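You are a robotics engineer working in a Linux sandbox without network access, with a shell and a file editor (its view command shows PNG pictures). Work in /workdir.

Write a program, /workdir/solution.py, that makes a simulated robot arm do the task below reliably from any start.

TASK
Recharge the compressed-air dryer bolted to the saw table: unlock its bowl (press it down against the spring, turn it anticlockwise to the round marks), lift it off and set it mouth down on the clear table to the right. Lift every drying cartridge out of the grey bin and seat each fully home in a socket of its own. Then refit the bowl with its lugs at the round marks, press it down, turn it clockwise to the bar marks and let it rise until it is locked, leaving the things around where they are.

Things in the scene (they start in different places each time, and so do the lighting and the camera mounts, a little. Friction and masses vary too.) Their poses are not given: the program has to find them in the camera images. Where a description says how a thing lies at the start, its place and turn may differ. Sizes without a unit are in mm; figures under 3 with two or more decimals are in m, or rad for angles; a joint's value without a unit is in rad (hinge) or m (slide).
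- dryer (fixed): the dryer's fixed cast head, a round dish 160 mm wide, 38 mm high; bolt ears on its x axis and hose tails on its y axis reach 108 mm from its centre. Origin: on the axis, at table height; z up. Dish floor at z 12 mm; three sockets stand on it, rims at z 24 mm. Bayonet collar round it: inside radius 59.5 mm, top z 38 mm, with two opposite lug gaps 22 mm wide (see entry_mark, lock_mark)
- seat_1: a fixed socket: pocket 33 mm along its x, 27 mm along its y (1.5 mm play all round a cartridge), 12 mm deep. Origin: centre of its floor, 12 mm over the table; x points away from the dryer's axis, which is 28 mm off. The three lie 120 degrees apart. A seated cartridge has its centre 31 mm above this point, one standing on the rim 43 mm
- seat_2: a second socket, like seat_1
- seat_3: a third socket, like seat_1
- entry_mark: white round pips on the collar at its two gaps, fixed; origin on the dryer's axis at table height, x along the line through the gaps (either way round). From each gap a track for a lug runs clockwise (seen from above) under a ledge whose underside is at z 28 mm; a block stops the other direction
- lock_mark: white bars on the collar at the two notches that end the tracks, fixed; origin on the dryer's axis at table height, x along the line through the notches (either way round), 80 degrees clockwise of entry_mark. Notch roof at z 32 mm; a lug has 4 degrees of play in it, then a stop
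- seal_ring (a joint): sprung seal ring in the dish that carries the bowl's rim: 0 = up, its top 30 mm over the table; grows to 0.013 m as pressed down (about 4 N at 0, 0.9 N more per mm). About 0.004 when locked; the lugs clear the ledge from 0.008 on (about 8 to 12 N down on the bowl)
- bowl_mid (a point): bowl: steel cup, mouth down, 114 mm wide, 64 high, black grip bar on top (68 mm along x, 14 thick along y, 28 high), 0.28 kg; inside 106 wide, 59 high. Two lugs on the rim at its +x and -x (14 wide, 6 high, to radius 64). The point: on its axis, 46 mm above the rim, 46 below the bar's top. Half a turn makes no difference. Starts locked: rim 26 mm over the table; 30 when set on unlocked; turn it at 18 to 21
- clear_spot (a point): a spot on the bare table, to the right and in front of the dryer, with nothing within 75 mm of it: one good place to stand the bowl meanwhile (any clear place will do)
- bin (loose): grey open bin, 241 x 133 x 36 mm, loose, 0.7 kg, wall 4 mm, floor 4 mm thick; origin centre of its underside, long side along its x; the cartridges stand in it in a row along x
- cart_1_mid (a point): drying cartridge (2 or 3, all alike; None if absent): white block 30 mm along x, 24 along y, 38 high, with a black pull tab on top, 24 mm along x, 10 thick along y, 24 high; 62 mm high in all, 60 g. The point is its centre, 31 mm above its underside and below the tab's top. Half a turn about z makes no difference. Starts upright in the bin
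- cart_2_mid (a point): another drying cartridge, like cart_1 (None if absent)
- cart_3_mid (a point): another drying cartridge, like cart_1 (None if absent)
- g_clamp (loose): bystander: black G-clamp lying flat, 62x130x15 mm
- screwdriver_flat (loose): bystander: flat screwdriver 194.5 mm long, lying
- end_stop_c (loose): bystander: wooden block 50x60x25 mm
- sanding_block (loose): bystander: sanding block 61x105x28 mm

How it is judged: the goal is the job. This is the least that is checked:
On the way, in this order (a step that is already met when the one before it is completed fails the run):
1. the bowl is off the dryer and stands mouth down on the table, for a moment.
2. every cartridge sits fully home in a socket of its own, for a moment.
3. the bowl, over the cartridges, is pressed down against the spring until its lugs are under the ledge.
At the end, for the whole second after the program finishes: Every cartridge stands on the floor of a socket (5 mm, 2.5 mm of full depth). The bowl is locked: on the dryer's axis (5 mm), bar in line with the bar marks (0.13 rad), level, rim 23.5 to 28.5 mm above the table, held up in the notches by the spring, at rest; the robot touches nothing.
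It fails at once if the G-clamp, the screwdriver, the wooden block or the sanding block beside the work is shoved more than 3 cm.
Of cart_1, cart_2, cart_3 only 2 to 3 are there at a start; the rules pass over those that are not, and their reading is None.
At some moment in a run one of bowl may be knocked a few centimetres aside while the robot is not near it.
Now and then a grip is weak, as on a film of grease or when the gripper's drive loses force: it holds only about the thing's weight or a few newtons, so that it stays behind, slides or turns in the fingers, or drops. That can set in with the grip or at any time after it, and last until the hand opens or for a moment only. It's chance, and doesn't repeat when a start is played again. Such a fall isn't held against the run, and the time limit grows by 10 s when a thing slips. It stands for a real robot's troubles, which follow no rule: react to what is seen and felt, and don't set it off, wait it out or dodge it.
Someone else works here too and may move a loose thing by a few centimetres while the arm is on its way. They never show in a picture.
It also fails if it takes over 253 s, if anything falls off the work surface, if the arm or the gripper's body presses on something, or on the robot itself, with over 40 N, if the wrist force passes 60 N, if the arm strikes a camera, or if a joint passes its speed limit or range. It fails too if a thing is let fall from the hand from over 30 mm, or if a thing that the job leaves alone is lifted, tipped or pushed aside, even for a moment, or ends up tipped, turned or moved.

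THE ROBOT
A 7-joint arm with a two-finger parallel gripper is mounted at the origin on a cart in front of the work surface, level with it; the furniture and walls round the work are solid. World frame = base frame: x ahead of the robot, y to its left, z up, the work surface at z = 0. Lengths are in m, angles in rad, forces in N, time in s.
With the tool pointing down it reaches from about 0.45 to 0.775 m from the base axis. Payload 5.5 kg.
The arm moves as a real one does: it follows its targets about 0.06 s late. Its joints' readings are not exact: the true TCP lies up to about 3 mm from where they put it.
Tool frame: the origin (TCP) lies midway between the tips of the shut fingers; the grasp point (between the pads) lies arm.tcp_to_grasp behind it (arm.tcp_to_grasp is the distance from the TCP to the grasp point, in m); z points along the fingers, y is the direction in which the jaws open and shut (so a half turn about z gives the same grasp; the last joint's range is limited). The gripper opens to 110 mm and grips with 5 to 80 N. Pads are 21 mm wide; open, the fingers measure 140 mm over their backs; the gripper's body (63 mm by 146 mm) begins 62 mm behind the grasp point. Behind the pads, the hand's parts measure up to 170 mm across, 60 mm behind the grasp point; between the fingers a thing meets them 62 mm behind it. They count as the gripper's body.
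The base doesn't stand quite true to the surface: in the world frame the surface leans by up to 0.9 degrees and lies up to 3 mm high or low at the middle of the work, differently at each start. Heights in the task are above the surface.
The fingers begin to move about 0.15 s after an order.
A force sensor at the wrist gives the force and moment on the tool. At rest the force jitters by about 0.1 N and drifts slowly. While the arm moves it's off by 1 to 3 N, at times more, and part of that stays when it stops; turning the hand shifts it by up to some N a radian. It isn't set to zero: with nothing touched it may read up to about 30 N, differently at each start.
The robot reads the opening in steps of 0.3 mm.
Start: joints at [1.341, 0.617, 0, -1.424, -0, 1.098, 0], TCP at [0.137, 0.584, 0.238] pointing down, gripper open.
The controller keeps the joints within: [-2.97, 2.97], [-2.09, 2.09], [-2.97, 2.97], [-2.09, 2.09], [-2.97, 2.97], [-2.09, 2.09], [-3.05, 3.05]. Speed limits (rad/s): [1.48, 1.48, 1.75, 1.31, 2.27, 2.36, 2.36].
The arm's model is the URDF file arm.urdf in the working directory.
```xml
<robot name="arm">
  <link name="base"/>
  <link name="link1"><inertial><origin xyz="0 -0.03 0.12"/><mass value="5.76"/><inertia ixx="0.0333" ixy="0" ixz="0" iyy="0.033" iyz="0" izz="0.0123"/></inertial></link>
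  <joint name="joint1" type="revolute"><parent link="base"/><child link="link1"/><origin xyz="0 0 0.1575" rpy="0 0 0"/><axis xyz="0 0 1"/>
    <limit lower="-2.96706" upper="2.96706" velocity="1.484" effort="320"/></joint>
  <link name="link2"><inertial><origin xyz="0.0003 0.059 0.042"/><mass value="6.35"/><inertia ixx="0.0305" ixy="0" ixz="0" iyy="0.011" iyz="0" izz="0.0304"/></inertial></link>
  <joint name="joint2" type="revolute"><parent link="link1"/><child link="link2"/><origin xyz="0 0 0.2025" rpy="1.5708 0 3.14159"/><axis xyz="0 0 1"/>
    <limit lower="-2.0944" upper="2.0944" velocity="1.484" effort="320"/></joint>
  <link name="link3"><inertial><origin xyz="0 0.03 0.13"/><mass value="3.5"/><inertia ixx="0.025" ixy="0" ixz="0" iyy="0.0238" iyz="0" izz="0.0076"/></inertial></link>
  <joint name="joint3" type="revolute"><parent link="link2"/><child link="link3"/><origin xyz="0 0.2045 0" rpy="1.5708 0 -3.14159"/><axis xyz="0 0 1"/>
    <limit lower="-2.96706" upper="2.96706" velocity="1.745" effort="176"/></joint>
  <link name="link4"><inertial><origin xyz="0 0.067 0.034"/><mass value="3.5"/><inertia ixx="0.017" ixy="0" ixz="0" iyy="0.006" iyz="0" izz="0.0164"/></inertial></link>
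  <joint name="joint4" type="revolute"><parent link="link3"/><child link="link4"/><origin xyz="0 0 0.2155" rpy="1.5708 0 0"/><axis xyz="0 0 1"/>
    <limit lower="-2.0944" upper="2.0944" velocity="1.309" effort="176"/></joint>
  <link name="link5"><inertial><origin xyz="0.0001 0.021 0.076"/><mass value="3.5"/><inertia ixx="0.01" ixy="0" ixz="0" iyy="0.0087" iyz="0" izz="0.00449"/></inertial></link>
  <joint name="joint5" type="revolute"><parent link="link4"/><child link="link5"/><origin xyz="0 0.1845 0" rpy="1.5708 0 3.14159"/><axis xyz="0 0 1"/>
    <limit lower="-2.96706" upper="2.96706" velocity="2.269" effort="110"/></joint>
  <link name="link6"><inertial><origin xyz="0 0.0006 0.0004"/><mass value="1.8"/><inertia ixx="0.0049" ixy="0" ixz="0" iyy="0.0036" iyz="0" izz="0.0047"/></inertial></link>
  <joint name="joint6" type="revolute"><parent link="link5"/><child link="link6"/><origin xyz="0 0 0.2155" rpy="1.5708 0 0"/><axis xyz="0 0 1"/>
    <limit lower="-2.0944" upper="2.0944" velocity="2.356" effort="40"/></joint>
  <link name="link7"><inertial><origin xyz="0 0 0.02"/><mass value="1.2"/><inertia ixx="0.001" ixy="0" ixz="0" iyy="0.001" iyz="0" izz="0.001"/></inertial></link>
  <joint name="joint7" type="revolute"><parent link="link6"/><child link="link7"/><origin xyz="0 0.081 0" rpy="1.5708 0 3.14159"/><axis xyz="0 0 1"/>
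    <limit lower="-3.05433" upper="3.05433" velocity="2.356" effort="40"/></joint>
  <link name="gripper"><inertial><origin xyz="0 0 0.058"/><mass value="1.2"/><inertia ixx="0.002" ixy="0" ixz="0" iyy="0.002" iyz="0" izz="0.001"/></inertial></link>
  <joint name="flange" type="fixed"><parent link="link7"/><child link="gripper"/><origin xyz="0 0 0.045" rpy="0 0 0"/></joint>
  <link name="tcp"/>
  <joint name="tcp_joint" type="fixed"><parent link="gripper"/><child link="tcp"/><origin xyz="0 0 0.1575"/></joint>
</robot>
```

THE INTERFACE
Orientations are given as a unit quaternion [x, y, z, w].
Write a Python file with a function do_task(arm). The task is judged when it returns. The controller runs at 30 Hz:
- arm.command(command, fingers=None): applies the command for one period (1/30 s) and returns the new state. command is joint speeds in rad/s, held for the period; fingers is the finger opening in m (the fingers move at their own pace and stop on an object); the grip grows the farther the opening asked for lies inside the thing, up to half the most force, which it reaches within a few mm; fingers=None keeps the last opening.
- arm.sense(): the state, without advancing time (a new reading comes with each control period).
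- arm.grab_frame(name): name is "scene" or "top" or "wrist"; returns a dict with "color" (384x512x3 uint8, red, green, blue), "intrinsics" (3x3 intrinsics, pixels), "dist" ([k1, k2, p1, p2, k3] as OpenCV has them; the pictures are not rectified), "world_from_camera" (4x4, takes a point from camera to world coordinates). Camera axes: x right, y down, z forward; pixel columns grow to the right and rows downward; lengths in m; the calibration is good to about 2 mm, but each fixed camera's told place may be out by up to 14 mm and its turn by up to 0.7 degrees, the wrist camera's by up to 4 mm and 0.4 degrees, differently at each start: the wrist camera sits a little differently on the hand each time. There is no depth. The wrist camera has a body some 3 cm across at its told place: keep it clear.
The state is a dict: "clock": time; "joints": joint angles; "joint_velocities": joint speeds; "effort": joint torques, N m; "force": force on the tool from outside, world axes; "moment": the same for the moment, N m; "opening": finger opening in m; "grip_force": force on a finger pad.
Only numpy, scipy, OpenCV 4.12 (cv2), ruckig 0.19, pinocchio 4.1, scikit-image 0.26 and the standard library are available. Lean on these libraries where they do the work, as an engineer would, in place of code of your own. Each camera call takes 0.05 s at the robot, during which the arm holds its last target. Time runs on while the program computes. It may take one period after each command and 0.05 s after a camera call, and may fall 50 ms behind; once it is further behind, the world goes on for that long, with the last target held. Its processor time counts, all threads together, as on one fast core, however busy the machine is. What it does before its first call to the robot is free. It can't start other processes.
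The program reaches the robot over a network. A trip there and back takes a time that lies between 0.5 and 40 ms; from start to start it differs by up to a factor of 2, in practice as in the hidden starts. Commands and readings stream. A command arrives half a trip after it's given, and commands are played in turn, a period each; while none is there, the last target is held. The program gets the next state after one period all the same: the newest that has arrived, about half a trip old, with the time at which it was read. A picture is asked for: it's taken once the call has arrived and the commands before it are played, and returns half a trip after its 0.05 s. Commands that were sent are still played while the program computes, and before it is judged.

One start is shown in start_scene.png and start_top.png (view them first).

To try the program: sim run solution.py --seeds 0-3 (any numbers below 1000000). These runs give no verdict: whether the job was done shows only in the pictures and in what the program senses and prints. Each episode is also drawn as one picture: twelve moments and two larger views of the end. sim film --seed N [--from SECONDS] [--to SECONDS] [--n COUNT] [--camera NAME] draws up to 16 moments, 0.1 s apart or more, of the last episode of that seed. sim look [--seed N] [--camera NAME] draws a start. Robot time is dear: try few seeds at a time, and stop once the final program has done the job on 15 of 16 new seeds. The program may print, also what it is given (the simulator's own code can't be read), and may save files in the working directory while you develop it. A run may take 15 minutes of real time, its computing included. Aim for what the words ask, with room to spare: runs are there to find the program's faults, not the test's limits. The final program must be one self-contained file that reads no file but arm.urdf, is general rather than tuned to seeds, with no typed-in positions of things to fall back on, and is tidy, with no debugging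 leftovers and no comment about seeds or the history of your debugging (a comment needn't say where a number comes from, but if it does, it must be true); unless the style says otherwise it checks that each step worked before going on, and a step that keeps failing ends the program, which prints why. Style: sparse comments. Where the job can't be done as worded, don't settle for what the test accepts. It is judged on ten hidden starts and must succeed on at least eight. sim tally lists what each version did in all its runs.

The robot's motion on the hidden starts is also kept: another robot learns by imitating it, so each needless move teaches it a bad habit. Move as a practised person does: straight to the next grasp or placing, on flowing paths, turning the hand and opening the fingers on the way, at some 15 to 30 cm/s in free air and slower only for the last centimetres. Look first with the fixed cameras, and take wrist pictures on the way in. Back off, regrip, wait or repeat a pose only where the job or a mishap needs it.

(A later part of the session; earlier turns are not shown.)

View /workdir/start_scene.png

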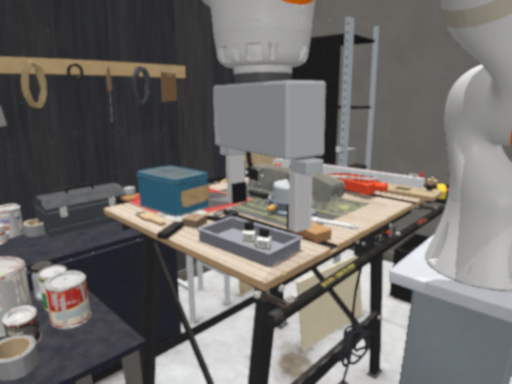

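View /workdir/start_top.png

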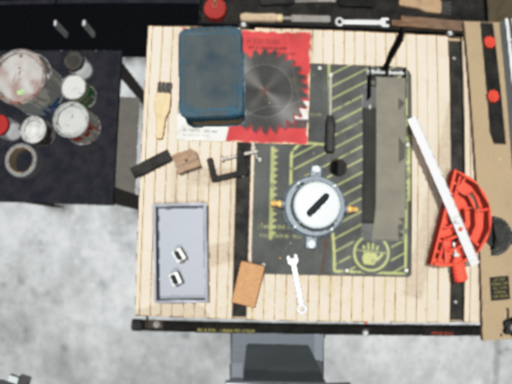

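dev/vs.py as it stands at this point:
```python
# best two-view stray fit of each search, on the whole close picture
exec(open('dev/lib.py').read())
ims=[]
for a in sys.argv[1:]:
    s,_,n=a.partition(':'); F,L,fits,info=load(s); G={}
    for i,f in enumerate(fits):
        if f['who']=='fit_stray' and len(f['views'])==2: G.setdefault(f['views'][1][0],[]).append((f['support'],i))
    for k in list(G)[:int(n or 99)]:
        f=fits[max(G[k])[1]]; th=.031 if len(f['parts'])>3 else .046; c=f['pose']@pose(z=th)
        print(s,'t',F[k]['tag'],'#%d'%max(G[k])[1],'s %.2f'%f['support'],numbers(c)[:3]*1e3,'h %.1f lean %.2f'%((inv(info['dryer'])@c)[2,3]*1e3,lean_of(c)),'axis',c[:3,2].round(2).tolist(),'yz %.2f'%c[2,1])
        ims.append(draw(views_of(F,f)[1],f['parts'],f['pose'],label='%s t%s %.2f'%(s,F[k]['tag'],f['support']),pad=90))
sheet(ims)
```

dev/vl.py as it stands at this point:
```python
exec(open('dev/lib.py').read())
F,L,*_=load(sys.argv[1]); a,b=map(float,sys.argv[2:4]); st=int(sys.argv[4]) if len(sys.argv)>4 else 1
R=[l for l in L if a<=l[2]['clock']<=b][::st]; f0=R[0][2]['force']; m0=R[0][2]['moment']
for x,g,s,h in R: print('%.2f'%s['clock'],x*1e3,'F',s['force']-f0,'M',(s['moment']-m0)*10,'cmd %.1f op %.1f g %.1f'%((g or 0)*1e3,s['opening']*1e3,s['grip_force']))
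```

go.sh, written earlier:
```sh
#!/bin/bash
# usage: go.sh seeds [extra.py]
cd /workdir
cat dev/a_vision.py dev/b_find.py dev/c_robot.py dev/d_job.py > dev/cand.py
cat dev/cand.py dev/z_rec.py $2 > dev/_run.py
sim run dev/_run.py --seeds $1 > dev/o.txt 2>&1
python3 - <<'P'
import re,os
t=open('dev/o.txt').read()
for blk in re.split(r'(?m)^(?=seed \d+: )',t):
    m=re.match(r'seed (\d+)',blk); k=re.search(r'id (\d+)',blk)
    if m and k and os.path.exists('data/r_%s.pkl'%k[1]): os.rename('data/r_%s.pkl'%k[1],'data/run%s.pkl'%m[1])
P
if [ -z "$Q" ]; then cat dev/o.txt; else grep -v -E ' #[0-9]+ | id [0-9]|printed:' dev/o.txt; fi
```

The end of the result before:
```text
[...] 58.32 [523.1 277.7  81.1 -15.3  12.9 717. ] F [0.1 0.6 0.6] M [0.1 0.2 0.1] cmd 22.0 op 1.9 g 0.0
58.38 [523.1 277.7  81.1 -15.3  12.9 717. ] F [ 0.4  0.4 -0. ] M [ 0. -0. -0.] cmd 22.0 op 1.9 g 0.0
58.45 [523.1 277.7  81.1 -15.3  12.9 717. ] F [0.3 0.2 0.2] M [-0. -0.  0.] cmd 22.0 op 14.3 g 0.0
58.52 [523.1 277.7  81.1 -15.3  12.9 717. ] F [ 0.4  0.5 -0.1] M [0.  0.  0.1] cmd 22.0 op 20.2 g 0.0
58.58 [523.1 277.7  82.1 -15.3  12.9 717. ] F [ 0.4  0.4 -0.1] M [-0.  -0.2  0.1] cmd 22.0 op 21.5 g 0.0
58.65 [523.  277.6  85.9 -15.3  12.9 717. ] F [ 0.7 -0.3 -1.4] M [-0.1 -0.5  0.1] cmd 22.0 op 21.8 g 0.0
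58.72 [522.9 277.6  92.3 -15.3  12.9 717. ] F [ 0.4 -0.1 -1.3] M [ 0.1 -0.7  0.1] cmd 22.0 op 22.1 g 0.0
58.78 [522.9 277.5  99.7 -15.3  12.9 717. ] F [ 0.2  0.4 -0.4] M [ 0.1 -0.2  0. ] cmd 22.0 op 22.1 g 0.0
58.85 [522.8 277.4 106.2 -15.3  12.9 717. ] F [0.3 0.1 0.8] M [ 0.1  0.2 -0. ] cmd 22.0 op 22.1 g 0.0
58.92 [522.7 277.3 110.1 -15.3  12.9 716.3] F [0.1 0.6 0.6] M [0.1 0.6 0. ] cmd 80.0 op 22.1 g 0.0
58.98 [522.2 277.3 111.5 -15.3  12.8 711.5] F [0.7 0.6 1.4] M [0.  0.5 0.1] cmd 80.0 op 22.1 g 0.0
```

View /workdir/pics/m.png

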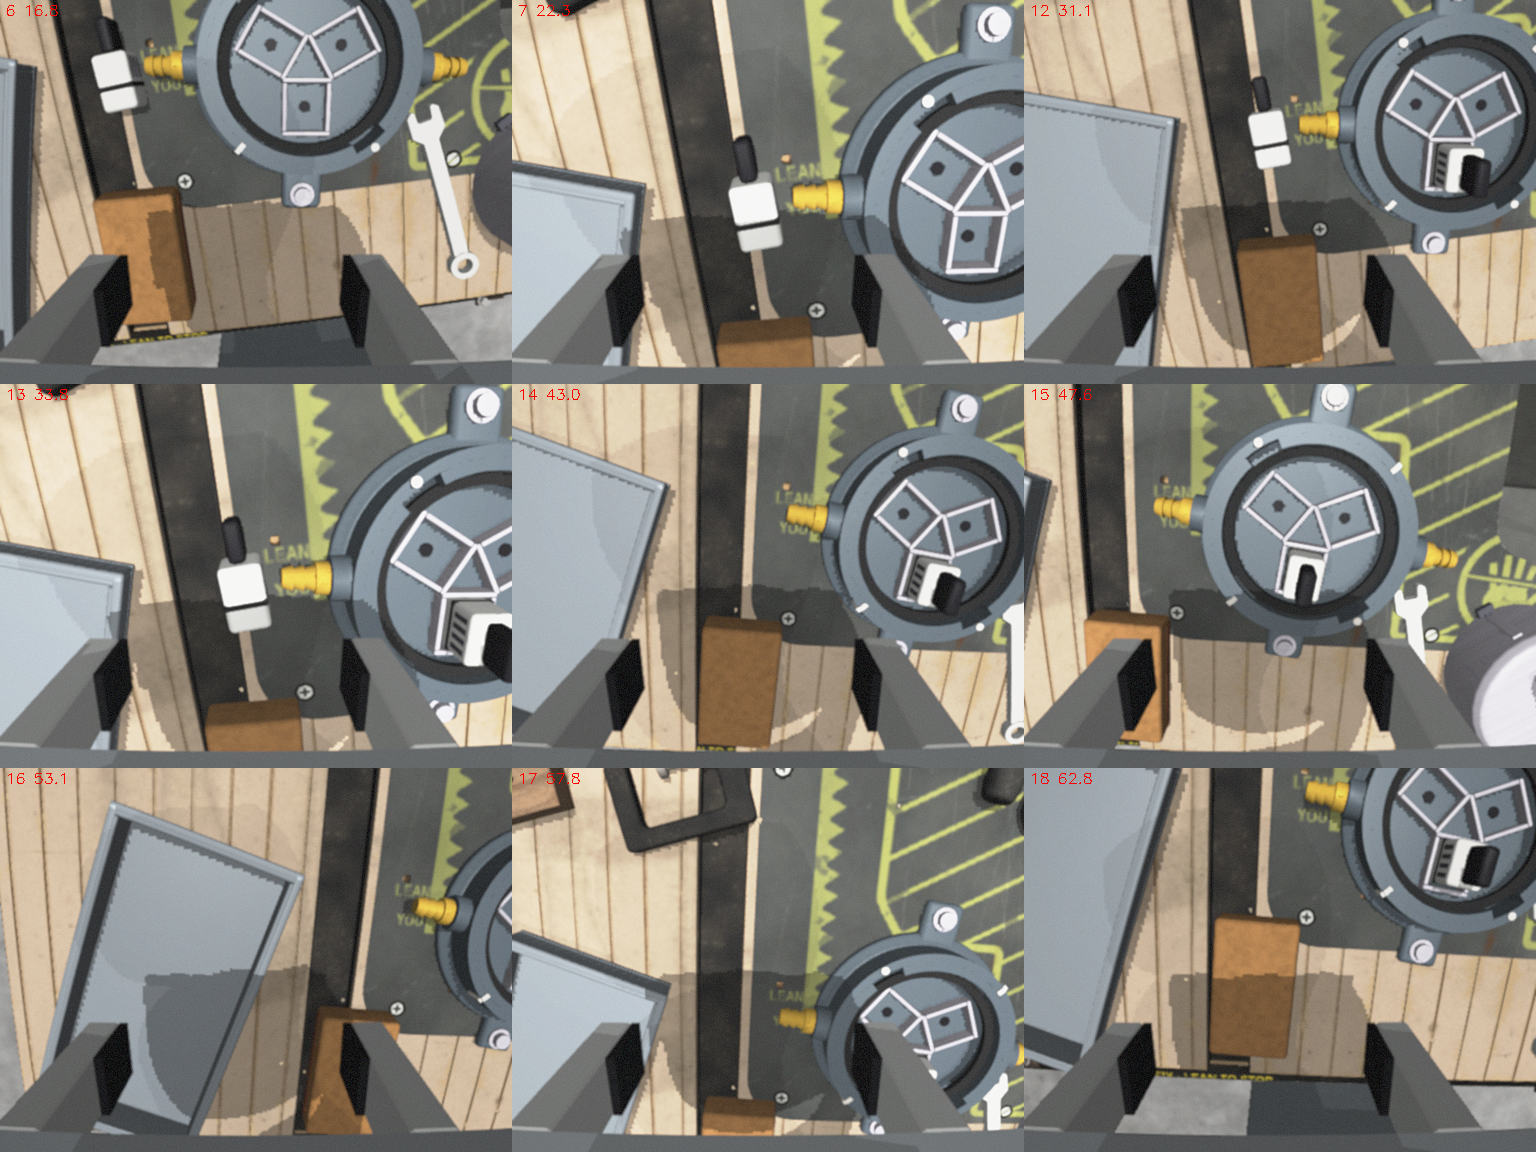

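```bash
cd /workdir; sim film --seed 6 --from 40.2 --to 42.4 --n 12 --camera top
```

```text
picture: /workdir/pics/part_2_6.png
```

View /workdir/pics/part_2_6.png

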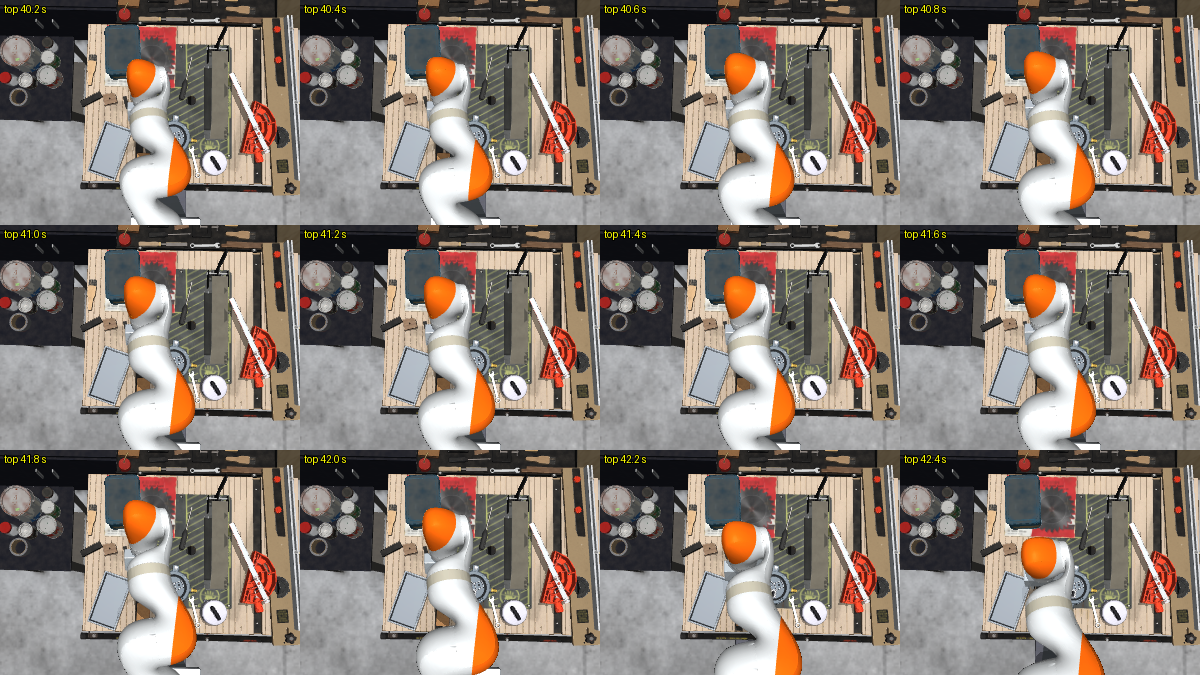

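```bash
cd /workdir; sim film --seed 6 --from 40.3 --to 41.1 --n 9 --camera scene
```

View /workdir/pics/film_47_6.png

View /workdir/pics/part_3_6.png

```text
picture: /workdir/pics/part_3_6.png
```

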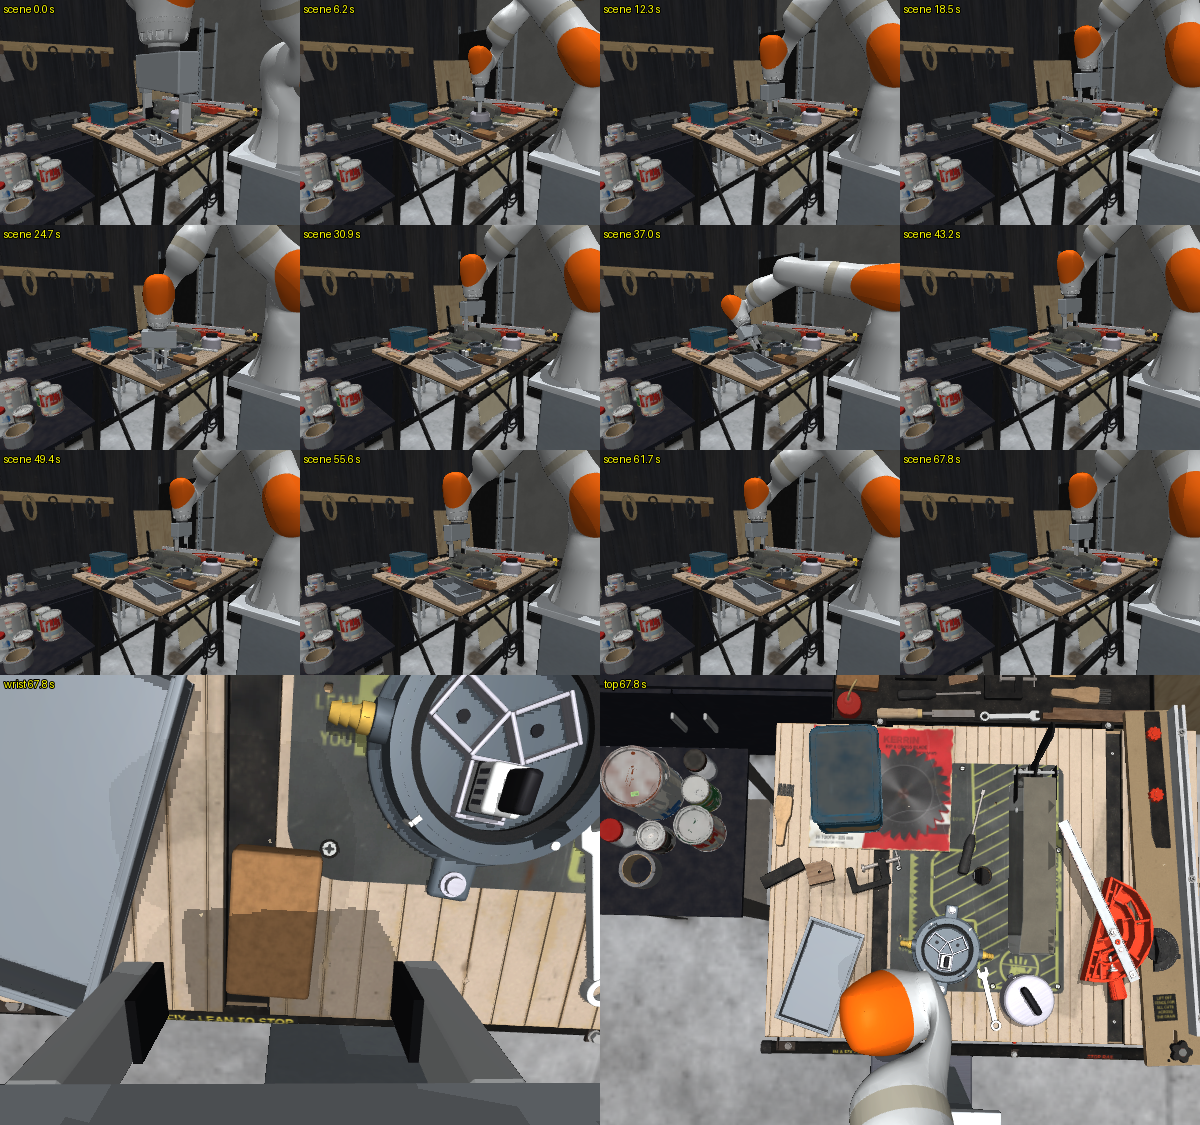

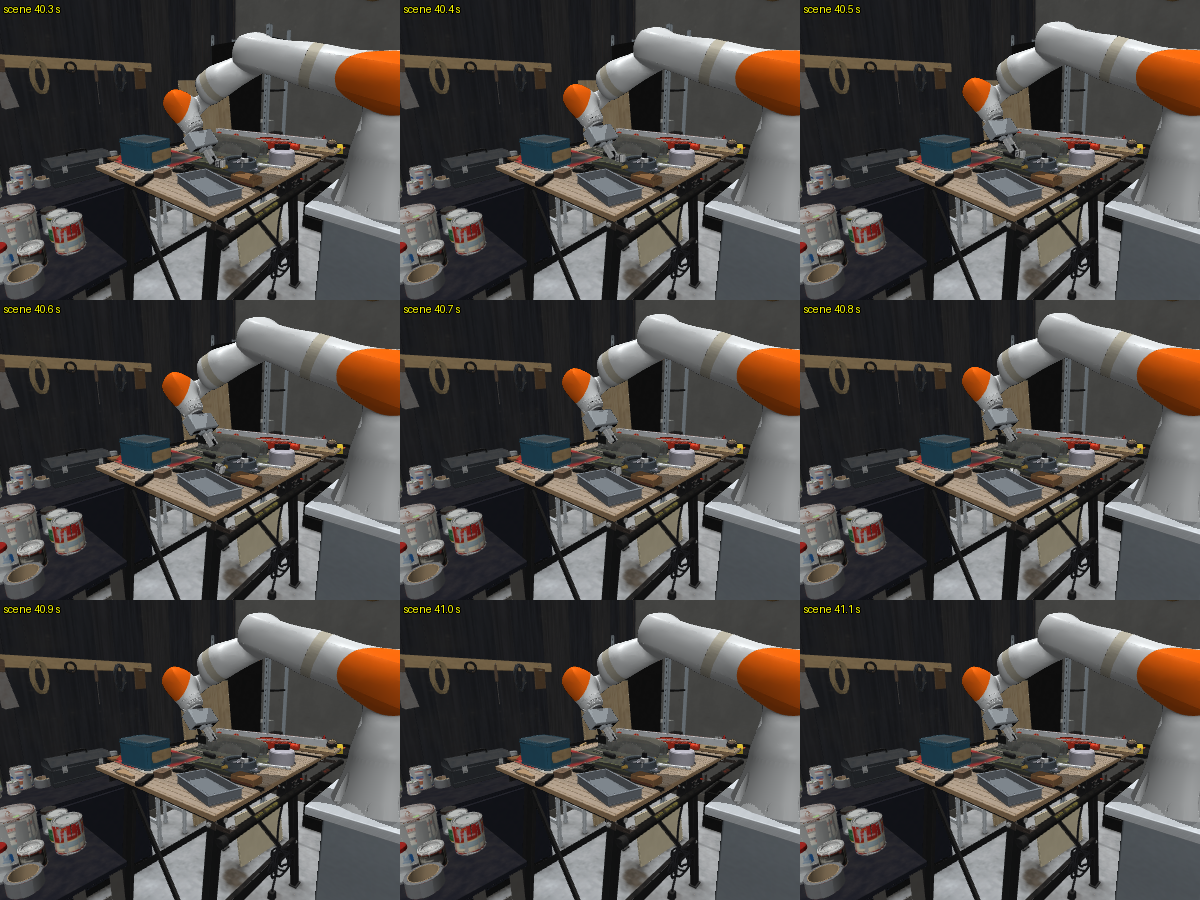

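```bash
cd /workdir; cat > dev/x_bowl.py <<'E'
import random
_S=dict(armed=None,until=-1,done=set())
def FAULT(rec,f):
    j=rec.job; r=j.robot; t=rec.st['clock']
    if t<_S['until']: return _S['w']+.001
    ph=len(j.seated)>0
    if r.held_width==.014 and ph not in _S['done']:
        if _S['armed'] is None: _S['armed']=t+(random.uniform(0,3.2) if ph else random.uniform(1.5,4.5))
        if t>_S['armed']:
            _S.update(until=t+.22,armed=None,w=r.held_width); _S['done'].add(ph); print('%.1f INJECT drop at'%t,r.target()*1e3)
    else: _S['armed']=None
    return f
E
Q=1 dev/go.sh 9-12 dev/x_bowl.py; python3 dev/vs.py 9:3 10:3 11:3 12:3
```

```text
seed 9: stopped at 45.61 s: the force at the wrist passed 60 N (45.61 s)
  peaks (forces smoothed over 0.04 s; joint_speed as a share of its limit): {'wrist_N': 61.87, 'joint_speed': 0.67}
    6.9 INJECT drop at [573.9 -38.7  88.1 969.1  -7.6   1.6]
    7.2 s, bowl: the hand met something
    44.3 INJECT drop at [573.2 -38.  108.7 967.9 -11.4   7.3]
    45.6 s, bowl: the hand met something
    Traceback (most recent call last):
      File "/workdir/dev/_run.py", line 1216, in command
        s.st=s.arm.command(v,f); r=s.job.robot; s.log.append((r.target(),f,s.st,r.held_width)); return s.st
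             ~~~~~~~~~~~~~^^^^^
    Over: ended
    end 45.6 weak: ['7.2-7.2 med 1', '44.6-44.7 med 0']
seed 10: ran (47.78 s, 0.3 s of it while the program computed)
  peaks (forces smoothed over 0.04 s; joint_speed as a share of its limit): {'wrist_N': 57.91, 'joint_speed': 0.55}
    8.7 INJECT drop at [ 441.4 -217.6  166.8  648.4    2.3    2.2]
    9.3 s, bowl: it slipped out of the fingers
    36.0 INJECT drop at [605.4 -24.1 109.3 648.6  -0.4   8. ]
    37.3 s, bowl: the hand met something
    Done: 2 cartridges seated and the bowl locked.
    end 46.5 weak: ['8.9-9.3 med 0', '36.3-36.4 med 0']
seed 11: ran (53.23 s, 0.14 s of it while the program computed)
  peaks (forces smoothed over 0.04 s; joint_speed as a share of its limit): {'wrist_N': 16.8, 'joint_speed': 0.55}; upsets: ['bowl knocked at 27.2 s']
    5.9 INJECT drop at [549.3  13.5  81.   18.7  -4.8 -11. ]
    38.8 INJECT drop at [ 408.4 -221.8  144.9  214.1   -8.2  -11.6]
    39.4 s, bowl: it slipped out of the fingers
    Done: 3 cartridges seated and the bowl locked.
    end 51.9 weak: ['6.2-6.3 med 13', '8.5-8.5 med 23', '22.2-27.4 med 8', '39.0-39.4 med 0']
seed 12: ran (51.95 s, 0.12 s of it while the program computed)
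  peaks (forces smoothed over 0.04 s; joint_speed as a share of its limit): {'wrist_N': 18.77, 'joint_speed': 0.6}; upsets: ['bowl knocked at 12.2 s']
    6.8 INJECT drop at [556.4  45.4  90.5 369.8  -3.9 -16.4]
    38.0 INJECT drop at [ 462.9 -154.1  165.5  367.2   -4.4  -15.3]
    38.6 s, bowl: it slipped out of the fingers
    Done: 3 cartridges seated and the bowl locked.
    end 50.6 weak: ['7.1-7.2 med 0', '38.2-38.6 med 0']
seed 9 drawn, picture: /workdir/pics/film_51_9.png
seed 10 drawn, picture: /workdir/pics/film_51_10.png
seed 11 drawn, picture: /workdir/pics/film_51_11.png
seed 12 drawn, picture: /workdir/pics/film_51_12.png
4 run
10 t 13.3 #16 s 0.91 [ 409.2 -251.8   48.5] h 46.7 lean 0.01 axis [0.01, -0.0, 1.0] yz -0.01
10 t 40.9 #43 s 0.92 [605.1 -24.7  77.4] h 76.4 lean 0.01 axis [0.0, -0.01, 1.0] yz 0.01
11 t 43.1 #34 s 0.84 [ 430.5 -204.    41.6] h 46.5 lean 0.01 axis [-0.01, 0.01, 1.0] yz -0.01
12 t 42.3 #33 s 0.92 [519.3 -90.7  46.6] h 46.2 lean 0.01 axis [-0.01, 0.0, 1.0] yz 0.01
```

```bash
cd /workdir; python3 dev/vl.py 9 44.2 45.7 1 | cut -c1-140; echo; python3 dev/vl.py 10 36.1 37.6 1 | cut -c1-140; echo;  python3 dev/vl.py 9 6.8 8.2 2 | cut -c1-140
```

```text
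44.23 [573.2 -38.  111.5 968.  -11.3   7. ] F [0. 0. 0.] M [0. 0. 0.] cmd 6.0 op 14.0 g 40.0
44.26 [573.2 -38.  110.  968.  -11.4   7.2] F [ 0.6  0.6 -1.6] M [0.  0.1 0.1] cmd 6.0 op 14.0 g 40.0
44.29 [573.2 -38.  109.2 967.9 -11.4   7.3] F [-0.1  1.3 -2.1] M [0.1 0.2 0.1] cmd 6.0 op 14.0 g 40.0
44.33 [573.2 -38.  108.9 967.9 -11.4   7.3] F [ 0.3  0.6 -1.7] M [0.  0.2 0. ] cmd 6.0 op 14.0 g 40.0
44.36 [573.2 -38.  108.7 967.9 -11.4   7.3] F [ 0.2  0.7 -1.3] M [0.  0.2 0.1] cmd 6.0 op 14.0 g 40.0
44.39 [573.2 -38.  108.6 967.9 -11.4   7.3] F [ 0.2  0.7 -0.3] M [-0.   0.1  0.2] cmd 15.0 op 14.0 g 40.0
44.42 [573.2 -38.  108.3 967.9 -11.4   7.3] F [0.4 0.6 0.5] M [ 0.1  0.  -0. ] cmd 15.0 op 14.0 g 40.0
44.46 [573.2 -38.  108.  967.9 -11.4   7.3] F [-0.1  0.5  0.7] M [ 0.1 -0.   0. ] cmd 15.0 op 14.0 g 40.0
44.49 [573.2 -38.  107.6 967.9 -11.4   7.3] F [0.3 0.7 0.8] M [ 0.1 -0.   0.1] cmd 15.0 op 14.0 g 40.0
44.52 [573.2 -38.1 107.2 967.9 -11.4   7.3] F [0.4 0.2 0.9] M [-0. -0.  0.] cmd 15.0 op 14.0 g 40.0
44.56 [573.2 -38.1 106.8 967.9 -11.4   7.3] F [0.4 0.5 3.6] M [-0.  -0.   0.1] cmd 15.0 op 14.3 g 0.0
44.59 [573.2 -38.1 106.4 967.9 -11.4   7.3] F [0.4 0.6 3.6] M [-0.   0.2  0. ] cmd 6.0 op 14.6 g 0.0
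44.62 [573.2 -38.1 106.  967.9 -11.4   7.3] F [1.5 0.1 4.1] M [-1.1 -1.4  0.1] cmd 6.0 op 14.9 g 0.4
44.66 [573.2 -38.1 105.6 967.9 -11.4   7.3] F [0.6 0.7 3. ] M [-0.  0.  0.] cmd 6.0 op 14.9 g 0.0
44.69 [573.2 -38.1 105.2 967.9 -11.4   7.3] F [0.8 0.9 3.2] M [-0.3 -0.5  0.1] cmd 6.0 op 14.9 g 0.3
44.73 [573.2 -38.1 104.8 967.9 -11.4   7.3] F [0.9 0.5 3. ] M [-0.3 -0.3  0. ] cmd 6.0 op 14.9 g 0.1
44.76 [573.2 -38.1 104.4 967.9 -11.4   7.3] F [0.4 0.5 4.8] M [-0.2  0.3 -0. ] cmd 6.0 op 13.7 g 40.0
44.79 [573.2 -38.1 104.  967.9 -11.4   7.3] F [0.9 0.5 5. ] M [-0.5  0.1  0.1] cmd 6.0 op 13.7 g 40.0
44.83 [573.2 -38.1 103.6 967.9 -11.4   7.3] F [0.5 0.4 5.4] M [-0.6  0.4  0.1] cmd 6.0 op 13.7 g 40.0
44.86 [573.2 -38.1 103.2 967.9 -11.4   7.3] F [0.7 0.5 5.9] M [-0.6  0.5  0. ] cmd 6.0 op 13.7 g 40.0
44.89 [573.2 -38.1 102.8 967.9 -11.4   7.3] F [0.6 0.4 6.7] M [-0.6  0.7  0. ] cmd 6.0 op 13.7 g 40.0
44.92 [573.2 -38.1 102.5 967.9 -11.4   7.3] F [0.5 0.4 7. ] M [-0.6  1.  -0. ] cmd 6.0 op 13.7 g 40.0
44.96 [573.2 -38.1 102.2 967.9 -11.4   7.3] F [0.2 0.3 7.1] M [-0.7  1.1  0.1] cmd 6.0 op 13.7 g 40.0
44.99 [573.2 -38.1 101.9 967.9 -11.4   7.3] F [0.2 0.3 7.5] M [-0.7  1.1  0. ] cmd 6.0 op 13.7 g 40.0
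45.02 [573.2 -38.1 101.7 967.9 -11.4   7.3] F [0.2 0.4 7.5] M [-0.7  1.3  0. ] cmd 6.0 op 13.7 g 40.0
45.06 [573.2 -38.1 101.3 967.8 -11.4   7.3] F [-0.1  0.3  7.8] M [-0.7  1.5  0.1] cmd 6.0 op 13.7 g 40.0
45.09 [573.2 -38.1 100.8 967.8 -11.4   7.3] F [-0.2  0.3  8.3] M [-0.7  1.9  0. ] cmd 6.0 op 13.7 g 40.0
45.12 [573.2 -38.1 100.1 967.7 -11.4   7.3] F [-0.4  0.1  8.6] M [-0.8  2.3  0. ] cmd 6.0 op 13.7 g 40.0
45.16 [573.1 -38.1  99.3 967.6 -11.4   7.3] F [-0.3  0.   9.2] M [-0.7  2.7  0. ] cmd 6.0 op 13.7 g 40.0
45.19 [573.1 -38.1  98.5 967.6 -11.4   7.3] F [-0.7 -0.   9.7] M [-0.8  3.  -0. ] cmd 6.0 op 13.7 g 40.0
45.23 [573.1 -38.1  97.7 967.5 -11.4   7.3] F [-1.  -0.2 10.4] M [-0.8  3.2  0.1] cmd 6.0 op 13.7 g 40.0
45.26 [573.1 -38.1  96.8 967.4 -11.4   7.3] F [-1.  -0.1 10.9] M [-0.9  3.5  0.2] cmd 6.0 op 13.7 g 40.0
45.29 [573.1 -38.2  96.  967.3 -11.4   7.3] F [-0.9 -0.  11.7] M [-0.9  3.8  0.2] cmd 6.0 op 13.7 g 40.0
45.33 [573.1 -38.2  95.2 967.2 -11.4   7.3] F [-1.2  0.1 12.5] M [-0.8  4.2  0.2] cmd 6.0 op 13.7 g 40.0
45.36 [573.1 -38.2  94.3 967.1 -11.4   7.3] F [-1.2  0.  12.8] M [-0.8  4.6  0.2] cmd 6.0 op 13.7 g 40.0
45.39 [573.1 -38.2  93.5 967.  -11.4   7.3] F [-1.6  0.5 13.5] M [-0.7  5.   0.3] cmd 6.0 op 13.7 g 40.0
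45.42 [573.1 -38.2  92.7 966.9 -11.4   7.3] F [-1.8  0.6 14.6] M [-0.7  5.4  0.3] cmd 6.0 op 13.7 g 40.0
45.46 [573.1 -38.2  91.8 966.8 -11.4   7.3] F [-1.5  0.4 15.8] M [-0.6  5.7  0.4] cmd 6.0 op 13.7 g 40.0
45.49 [573.1 -38.2  91.  966.7 -11.4   7.3] F [-2.1  0.3 16. ] M [-0.6  6.2  0.4] cmd 6.0 op 13.7 g 40.0
45.52 [573.1 -38.2  90.2 966.7 -11.4   7.3] F [-3.3  0.3 24.2] M [-0.6  7.5  0.5] cmd 6.0 op 13.7 g 40.0
45.56 [573.1 -38.2  89.3 966.6 -11.4   7.3] F [-8.1  0.8 56.8] M [-0.3 20.5  0.4] cmd 6.0 op 13.7 g 40.0
45.59 [573.5 -38.3  91.9 966.7 -11.5   6.8] F [-12.    0.6  74.1] M [-1.6 27.9  0.5] cmd 6.0 op 13.7 g 40.1

36.10 [605.4 -24.1 109.1 648.6  -0.4   8. ] F [0. 0. 0.] M [0. 0. 0.] cmd 15.0 op 14.0 g 40.0
36.13 [605.3 -24.1 108.8 648.6  -0.4   8. ] F [ 0.  -0.4  0.5] M [ 0.1 -0.   0.1] cmd 15.0 op 14.0 g 40.0
36.17 [605.3 -24.1 108.4 648.6  -0.4   8. ] F [-0.2 -0.2  1. ] M [ 0.1 -0.   0. ] cmd 15.0 op 14.0 g 40.0
36.20 [605.3 -24.1 108.  648.6  -0.4   8. ] F [-0.1  0.3  0.7] M [-0.  -0.   0.1] cmd 15.0 op 14.0 g 40.0
36.23 [605.3 -24.1 107.6 648.6  -0.4   8. ] F [-0.4 -0.1  0.6] M [0.1 0.1 0.1] cmd 15.0 op 14.0 g 40.0
36.27 [605.3 -24.1 107.2 648.6  -0.4   8. ] F [-0.6 -0.1  2.9] M [0.  0.1 0.1] cmd 15.0 op 14.3 g 0.0
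36.30 [605.3 -24.1 106.8 648.6  -0.4   8. ] F [-0.4 -0.4  2.9] M [ 0.1 -0.1  0.2] cmd 6.0 op 14.6 g 0.0
36.33 [605.3 -24.1 106.4 648.6  -0.4   8. ] F [-0.4 -0.1  3.2] M [ 0.2 -0.   0.1] cmd 6.0 op 14.9 g 0.0
36.37 [605.3 -24.1 106.  648.6  -0.4   8. ] F [-0.1 -0.1  3. ] M [0.1 0.1 0.2] cmd 6.0 op 14.9 g 0.0
36.40 [605.3 -24.1 105.6 648.6  -0.4   8. ] F [-0.1 -0.   2.8] M [0.1 0.  0.2] cmd 6.0 op 14.9 g 0.0
36.43 [605.3 -24.1 105.2 648.6  -0.4   8. ] F [-0.1 -0.7  2.8] M [0.1 0.  0.1] cmd 6.0 op 14.9 g 0.0
36.47 [605.3 -24.1 104.8 648.6  -0.4   8. ] F [-0.3 -1.1  4.7] M [-0.6 -0.1  0.3] cmd 6.0 op 13.7 g 40.0
36.50 [605.3 -24.1 104.4 648.6  -0.4   8. ] F [-1.  -0.7  5.3] M [-0.1  1.   0.3] cmd 6.0 op 13.7 g 40.0
36.53 [605.3 -24.1 104.  648.6  -0.4   8. ] F [-1.  -0.7  6.2] M [-0.2  1.2  0.5] cmd 6.0 op 13.7 g 40.0
36.57 [605.3 -24.1 103.6 648.6  -0.4   8. ] F [-1.1 -0.4  6. ] M [-0.2  1.4  0.5] cmd 6.0 op 13.7 g 40.0
36.60 [605.3 -24.1 103.3 648.6  -0.4   8. ] F [-1.3 -0.7  6.6] M [-0.2  1.6  0.4] cmd 6.0 op 13.7 g 40.0
36.63 [605.3 -24.1 103.  648.6  -0.4   8. ] F [-0.9 -0.6  7. ] M [-0.   1.8  0.4] cmd 6.0 op 13.7 g 40.0
36.67 [605.3 -24.1 102.7 648.6  -0.4   8. ] F [-1.  -0.3  7.2] M [-0.1  1.9  0.4] cmd 6.0 op 13.7 g 40.0
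36.70 [605.3 -24.1 102.4 648.6  -0.4   8. ] F [-1.2 -0.5  7.2] M [0.  2.  0.4] cmd 6.0 op 13.7 g 40.0
36.73 [605.3 -24.1 102.1 648.5  -0.4   8. ] F [-1.2 -0.4  8. ] M [-0.   2.3  0.3] cmd 6.0 op 13.7 g 40.0
36.77 [605.3 -24.1 101.5 648.5  -0.4   8. ] F [-1.1 -0.7  8.3] M [-0.   2.7  0.3] cmd 6.0 op 13.7 g 40.0
36.80 [605.3 -24.1 100.9 648.5  -0.4   8. ] F [-1.3 -0.5  8.6] M [0.  3.  0.4] cmd 6.0 op 13.7 g 40.0
36.83 [605.3 -24.1 100.1 648.4  -0.4   8. ] F [-1.5 -0.7  8.9] M [0.1 3.5 0.3] cmd 6.0 op 13.7 g 40.0
36.87 [605.3 -24.1  99.3 648.4  -0.4   8. ] F [-1.7 -0.3  9.7] M [0.2 3.7 0.4] cmd 6.0 op 13.7 g 40.0
36.90 [605.3 -24.1  98.4 648.3  -0.4   8. ] F [-2.3 -0.5 10. ] M [0.2 4.1 0.4] cmd 6.0 op 13.7 g 40.0
36.93 [605.3 -24.1  97.6 648.2  -0.4   8. ] F [-2.4 -0.2 11. ] M [0.2 4.3 0.5] cmd 6.0 op 13.7 g 40.0
36.97 [605.3 -24.1  96.8 648.2  -0.4   8. ] F [-2.  -0.3 11.6] M [0.2 4.7 0.4] cmd 6.0 op 13.7 g 40.0
37.00 [605.3 -24.1  95.9 648.1  -0.4   8. ] F [-2.2 -0.9 12.2] M [0.4 4.9 0.5] cmd 6.0 op 13.7 g 40.0
37.03 [605.3 -24.1  95.1 648.1  -0.4   8. ] F [-2.2 -0.5 12.8] M [0.3 5.4 0.5] cmd 6.0 op 13.7 g 40.0
37.07 [605.3 -24.   94.3 648.   -0.4   8. ] F [-2.9 -0.4 13.1] M [0.3 5.8 0.6] cmd 6.0 op 13.7 g 40.0
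37.10 [605.3 -24.   93.4 648.   -0.4   8. ] F [-2.7 -0.4 14.3] M [0.3 6.2 0.6] cmd 6.0 op 13.7 g 40.0
37.13 [605.3 -24.   92.6 647.9  -0.4   8. ] F [-3.1 -0.6 15.3] M [0.4 6.6 0.6] cmd 6.0 op 13.7 g 40.0
37.17 [605.3 -24.   91.8 647.9  -0.4   8. ] F [-3.5 -0.2 15.7] M [0.4 6.9 0.7] cmd 6.0 op 13.7 g 40.0
37.20 [605.3 -24.   90.9 647.8  -0.4   8. ] F [-3.3 -0.3 16.3] M [0.5 7.5 0.7] cmd 6.0 op 13.7 g 40.0
37.23 [605.3 -24.   90.1 647.7  -0.4   8. ] F [-8.5 -0.1 50.9] M [ 0.3 19.2  0.8] cmd 6.0 op 13.7 g 40.1
37.27 [605.5 -24.1  92.6 647.9  -0.5   7.5] F [-13.3  -0.2  68.6] M [ 0.7 29.9  0.8] cmd 6.0 op 13.7 g 40.1
37.30 [605.5 -24.1  92.6 647.9  -0.5   7.5] F [-12.6  -0.5  56. ] M [-0.9 28.2  0.5] cmd 26.0 op 13.7 g 40.1
37.33 [605.5 -24.1  92.6 647.9  -0.5   7.5] F [-7.4 -0.1 17.5] M [-0.1 15.7  0.4] cmd 26.0 op 13.7 g 40.0
37.37 [605.5 -24.1  92.6 647.9  -0.5   7.5] F [-6.5  0.1 16.8] M [-0.3 12.8  0.4] cmd 26.0 op 13.7 g 40.0
37.40 [605.5 -24.1  92.6 647.9  -0.5   7.5] F [-5.3 -0.1 16.3] M [-0.6 11.5  0.5] cmd 26.0 op 13.7 g 40.0
37.43 [605.5 -24.1  92.6 647.9  -0.5   7.5] F [-5.3 -0.2 18.5] M [-0.7 11.5  0.5] cmd 26.0 op 13.7 g 40.0
37.47 [605.5 -24.1  92.6 647.9  -0.5   7.5] F [-1.1  0.   2.2] M [0.1 0.8 0.2] cmd 26.0 op 16.8 g 0.0
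37.50 [605.5 -24.1  92.6 647.9  -0.5   7.5] F [-1.6 -0.6  7.1] M [-1.3 -0.2  0.2] cmd 26.0 op 21.5 g 4.3
37.53 [605.5 -24.1  92.6 647.9  -0.5   7.5] F [ 0.6 -1.1  6.1] M [-2.  -1.9  0.1] cmd 26.0 op 23.6 g 1.8
37.57 [605.5 -24.1  92.6 647.9  -0.5   7.5] F [ 0.7 -1.3  6.6] M [-2.3 -2.1  0.1] cmd 26.0 op 24.9 g 1.8
37.60 [605.5 -24.1  92.9 647.9  -0.5   7.5] F [ 0.9 -1.2  6.3] M [-2.2 -2.2  0.1] cmd 26.0 op 25.5 g 1.8

6.82 [573.9 -38.7  86.5 969.1  -7.6   1.6] F [0. 0. 0.] M [0. 0. 0.] cmd 6.0 op 14.0 g 40.1
6.88 [573.9 -38.7  87.3 969.1  -7.6   1.6] F [ 0.1 -0.5 -0.6] M [-0.  -0.2 -0.1] cmd 6.0 op 14.0 g 40.1
6.95 [573.9 -38.7  88.1 969.1  -7.6   1.6] F [ 0.3 -0.7 -1.3] M [ 0.1 -0.6  0.6] cmd 6.0 op 14.0 g 40.1
7.02 [573.9 -38.7  88.9 969.1  -7.6   1.6] F [ 0.3 -0.5 -2. ] M [-0.  -1.1  0.6] cmd 15.0 op 14.0 g 40.1
7.08 [573.9 -38.7  89.7 969.1  -7.6   1.6] F [ 0.9 -0.7 -3.1] M [ 0.  -1.5  1.2] cmd 15.0 op 14.0 g 40.0
7.15 [573.9 -38.7  90.4 969.1  -7.6   1.6] F [-2.7 -4.7 -7.7] M [-11.2   0.4   4.2] cmd 15.0 op 14.3 g 0.2
7.22 [574.1 -38.4  89.8 969.3  -7.3   1.3] F [ 2.1 -5.4 -3.1] M [-10.7  -4.3   4.2] cmd 26.6 op 14.9 g 2.4
7.28 [574.1 -38.4  89.8 969.3  -7.3   1.3] F [ 1.7 -6.5 -4.1] M [-14.   -4.3   4.4] cmd 26.6 op 14.9 g 2.9
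7.35 [574.1 -38.4  89.8 969.3  -7.3   1.3] F [-1.3 -2.6 -4.3] M [-7.   1.3  3.5] cmd 26.6 op 14.0 g 40.7
7.42 [574.1 -38.4  89.8 969.3  -7.3   1.3] F [ 3.1 -7.2 -4.1] M [-14.8  -6.5   4.4] cmd 26.6 op 21.8 g 2.6
7.48 [574.1 -38.4  89.8 969.3  -7.3   1.3] F [ 2.8 -7.  -4.4] M [-14.8  -6.5   4.4] cmd 26.6 op 25.5 g 2.6
7.55 [574.1 -38.4  90.8 969.3  -7.3   1.3] F [ 2.6 -6.6 -4.9] M [-14.7  -6.5   4.5] cmd 26.6 op 26.1 g 2.5
7.62 [574.1 -38.4  94.6 969.3  -7.3   1.3] F [ 2.8 -6.4 -6.7] M [-14.3  -7.4   4.5] cmd 26.6 op 26.4 g 2.0
7.68 [574.1 -38.3 101.  969.3  -7.3   1.3] F [  1.5  -6.  -10. ] M [-13.1  -5.2   4.4] cmd 26.6 op 26.4 g 0.5
7.75 [574.1 -38.3 108.4 969.3  -7.3   1.3] F [  0.6  -5.5 -10. ] M [-12.6  -3.6   4.4] cmd 26.6 op 26.7 g 0.0
7.82 [574.1 -38.2 114.9 969.3  -7.3   1.3] F [ 1.3 -5.2 -9.7] M [-12.6  -3.8   4.4] cmd 26.6 op 26.7 g 0.0
7.88 [574.1 -38.2 119.  969.3  -7.3   1.3] F [ 0.7 -5.8 -8.7] M [-12.6  -3.9   4.5] cmd 40.0 op 26.7 g 0.0
7.95 [574.1 -38.2 122.2 969.3  -7.3   1.4] F [ 1.5 -5.7 -8.5] M [-12.6  -3.8   4.4] cmd 40.0 op 26.7 g 0.0
8.02 [574.2 -38.1 128.  969.3  -7.3   1.4] F [  1.1  -5.9 -11. ] M [-12.5  -3.6   4.4] cmd 40.0 op 29.5 g 0.0
8.08 [574.2 -38.1 137.1 969.3  -7.4   1.4] F [  1.7  -5.5 -11.5] M [-12.6  -3.6   4.3] cmd 40.0 op 37.3 g 0.0
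8.15 [574.3 -38.  147.8 969.3  -7.4   1.5] F [  1.2  -5.3 -10.7] M [-12.6  -3.7   4.5] cmd 40.0 op 39.5 g 0.0
```

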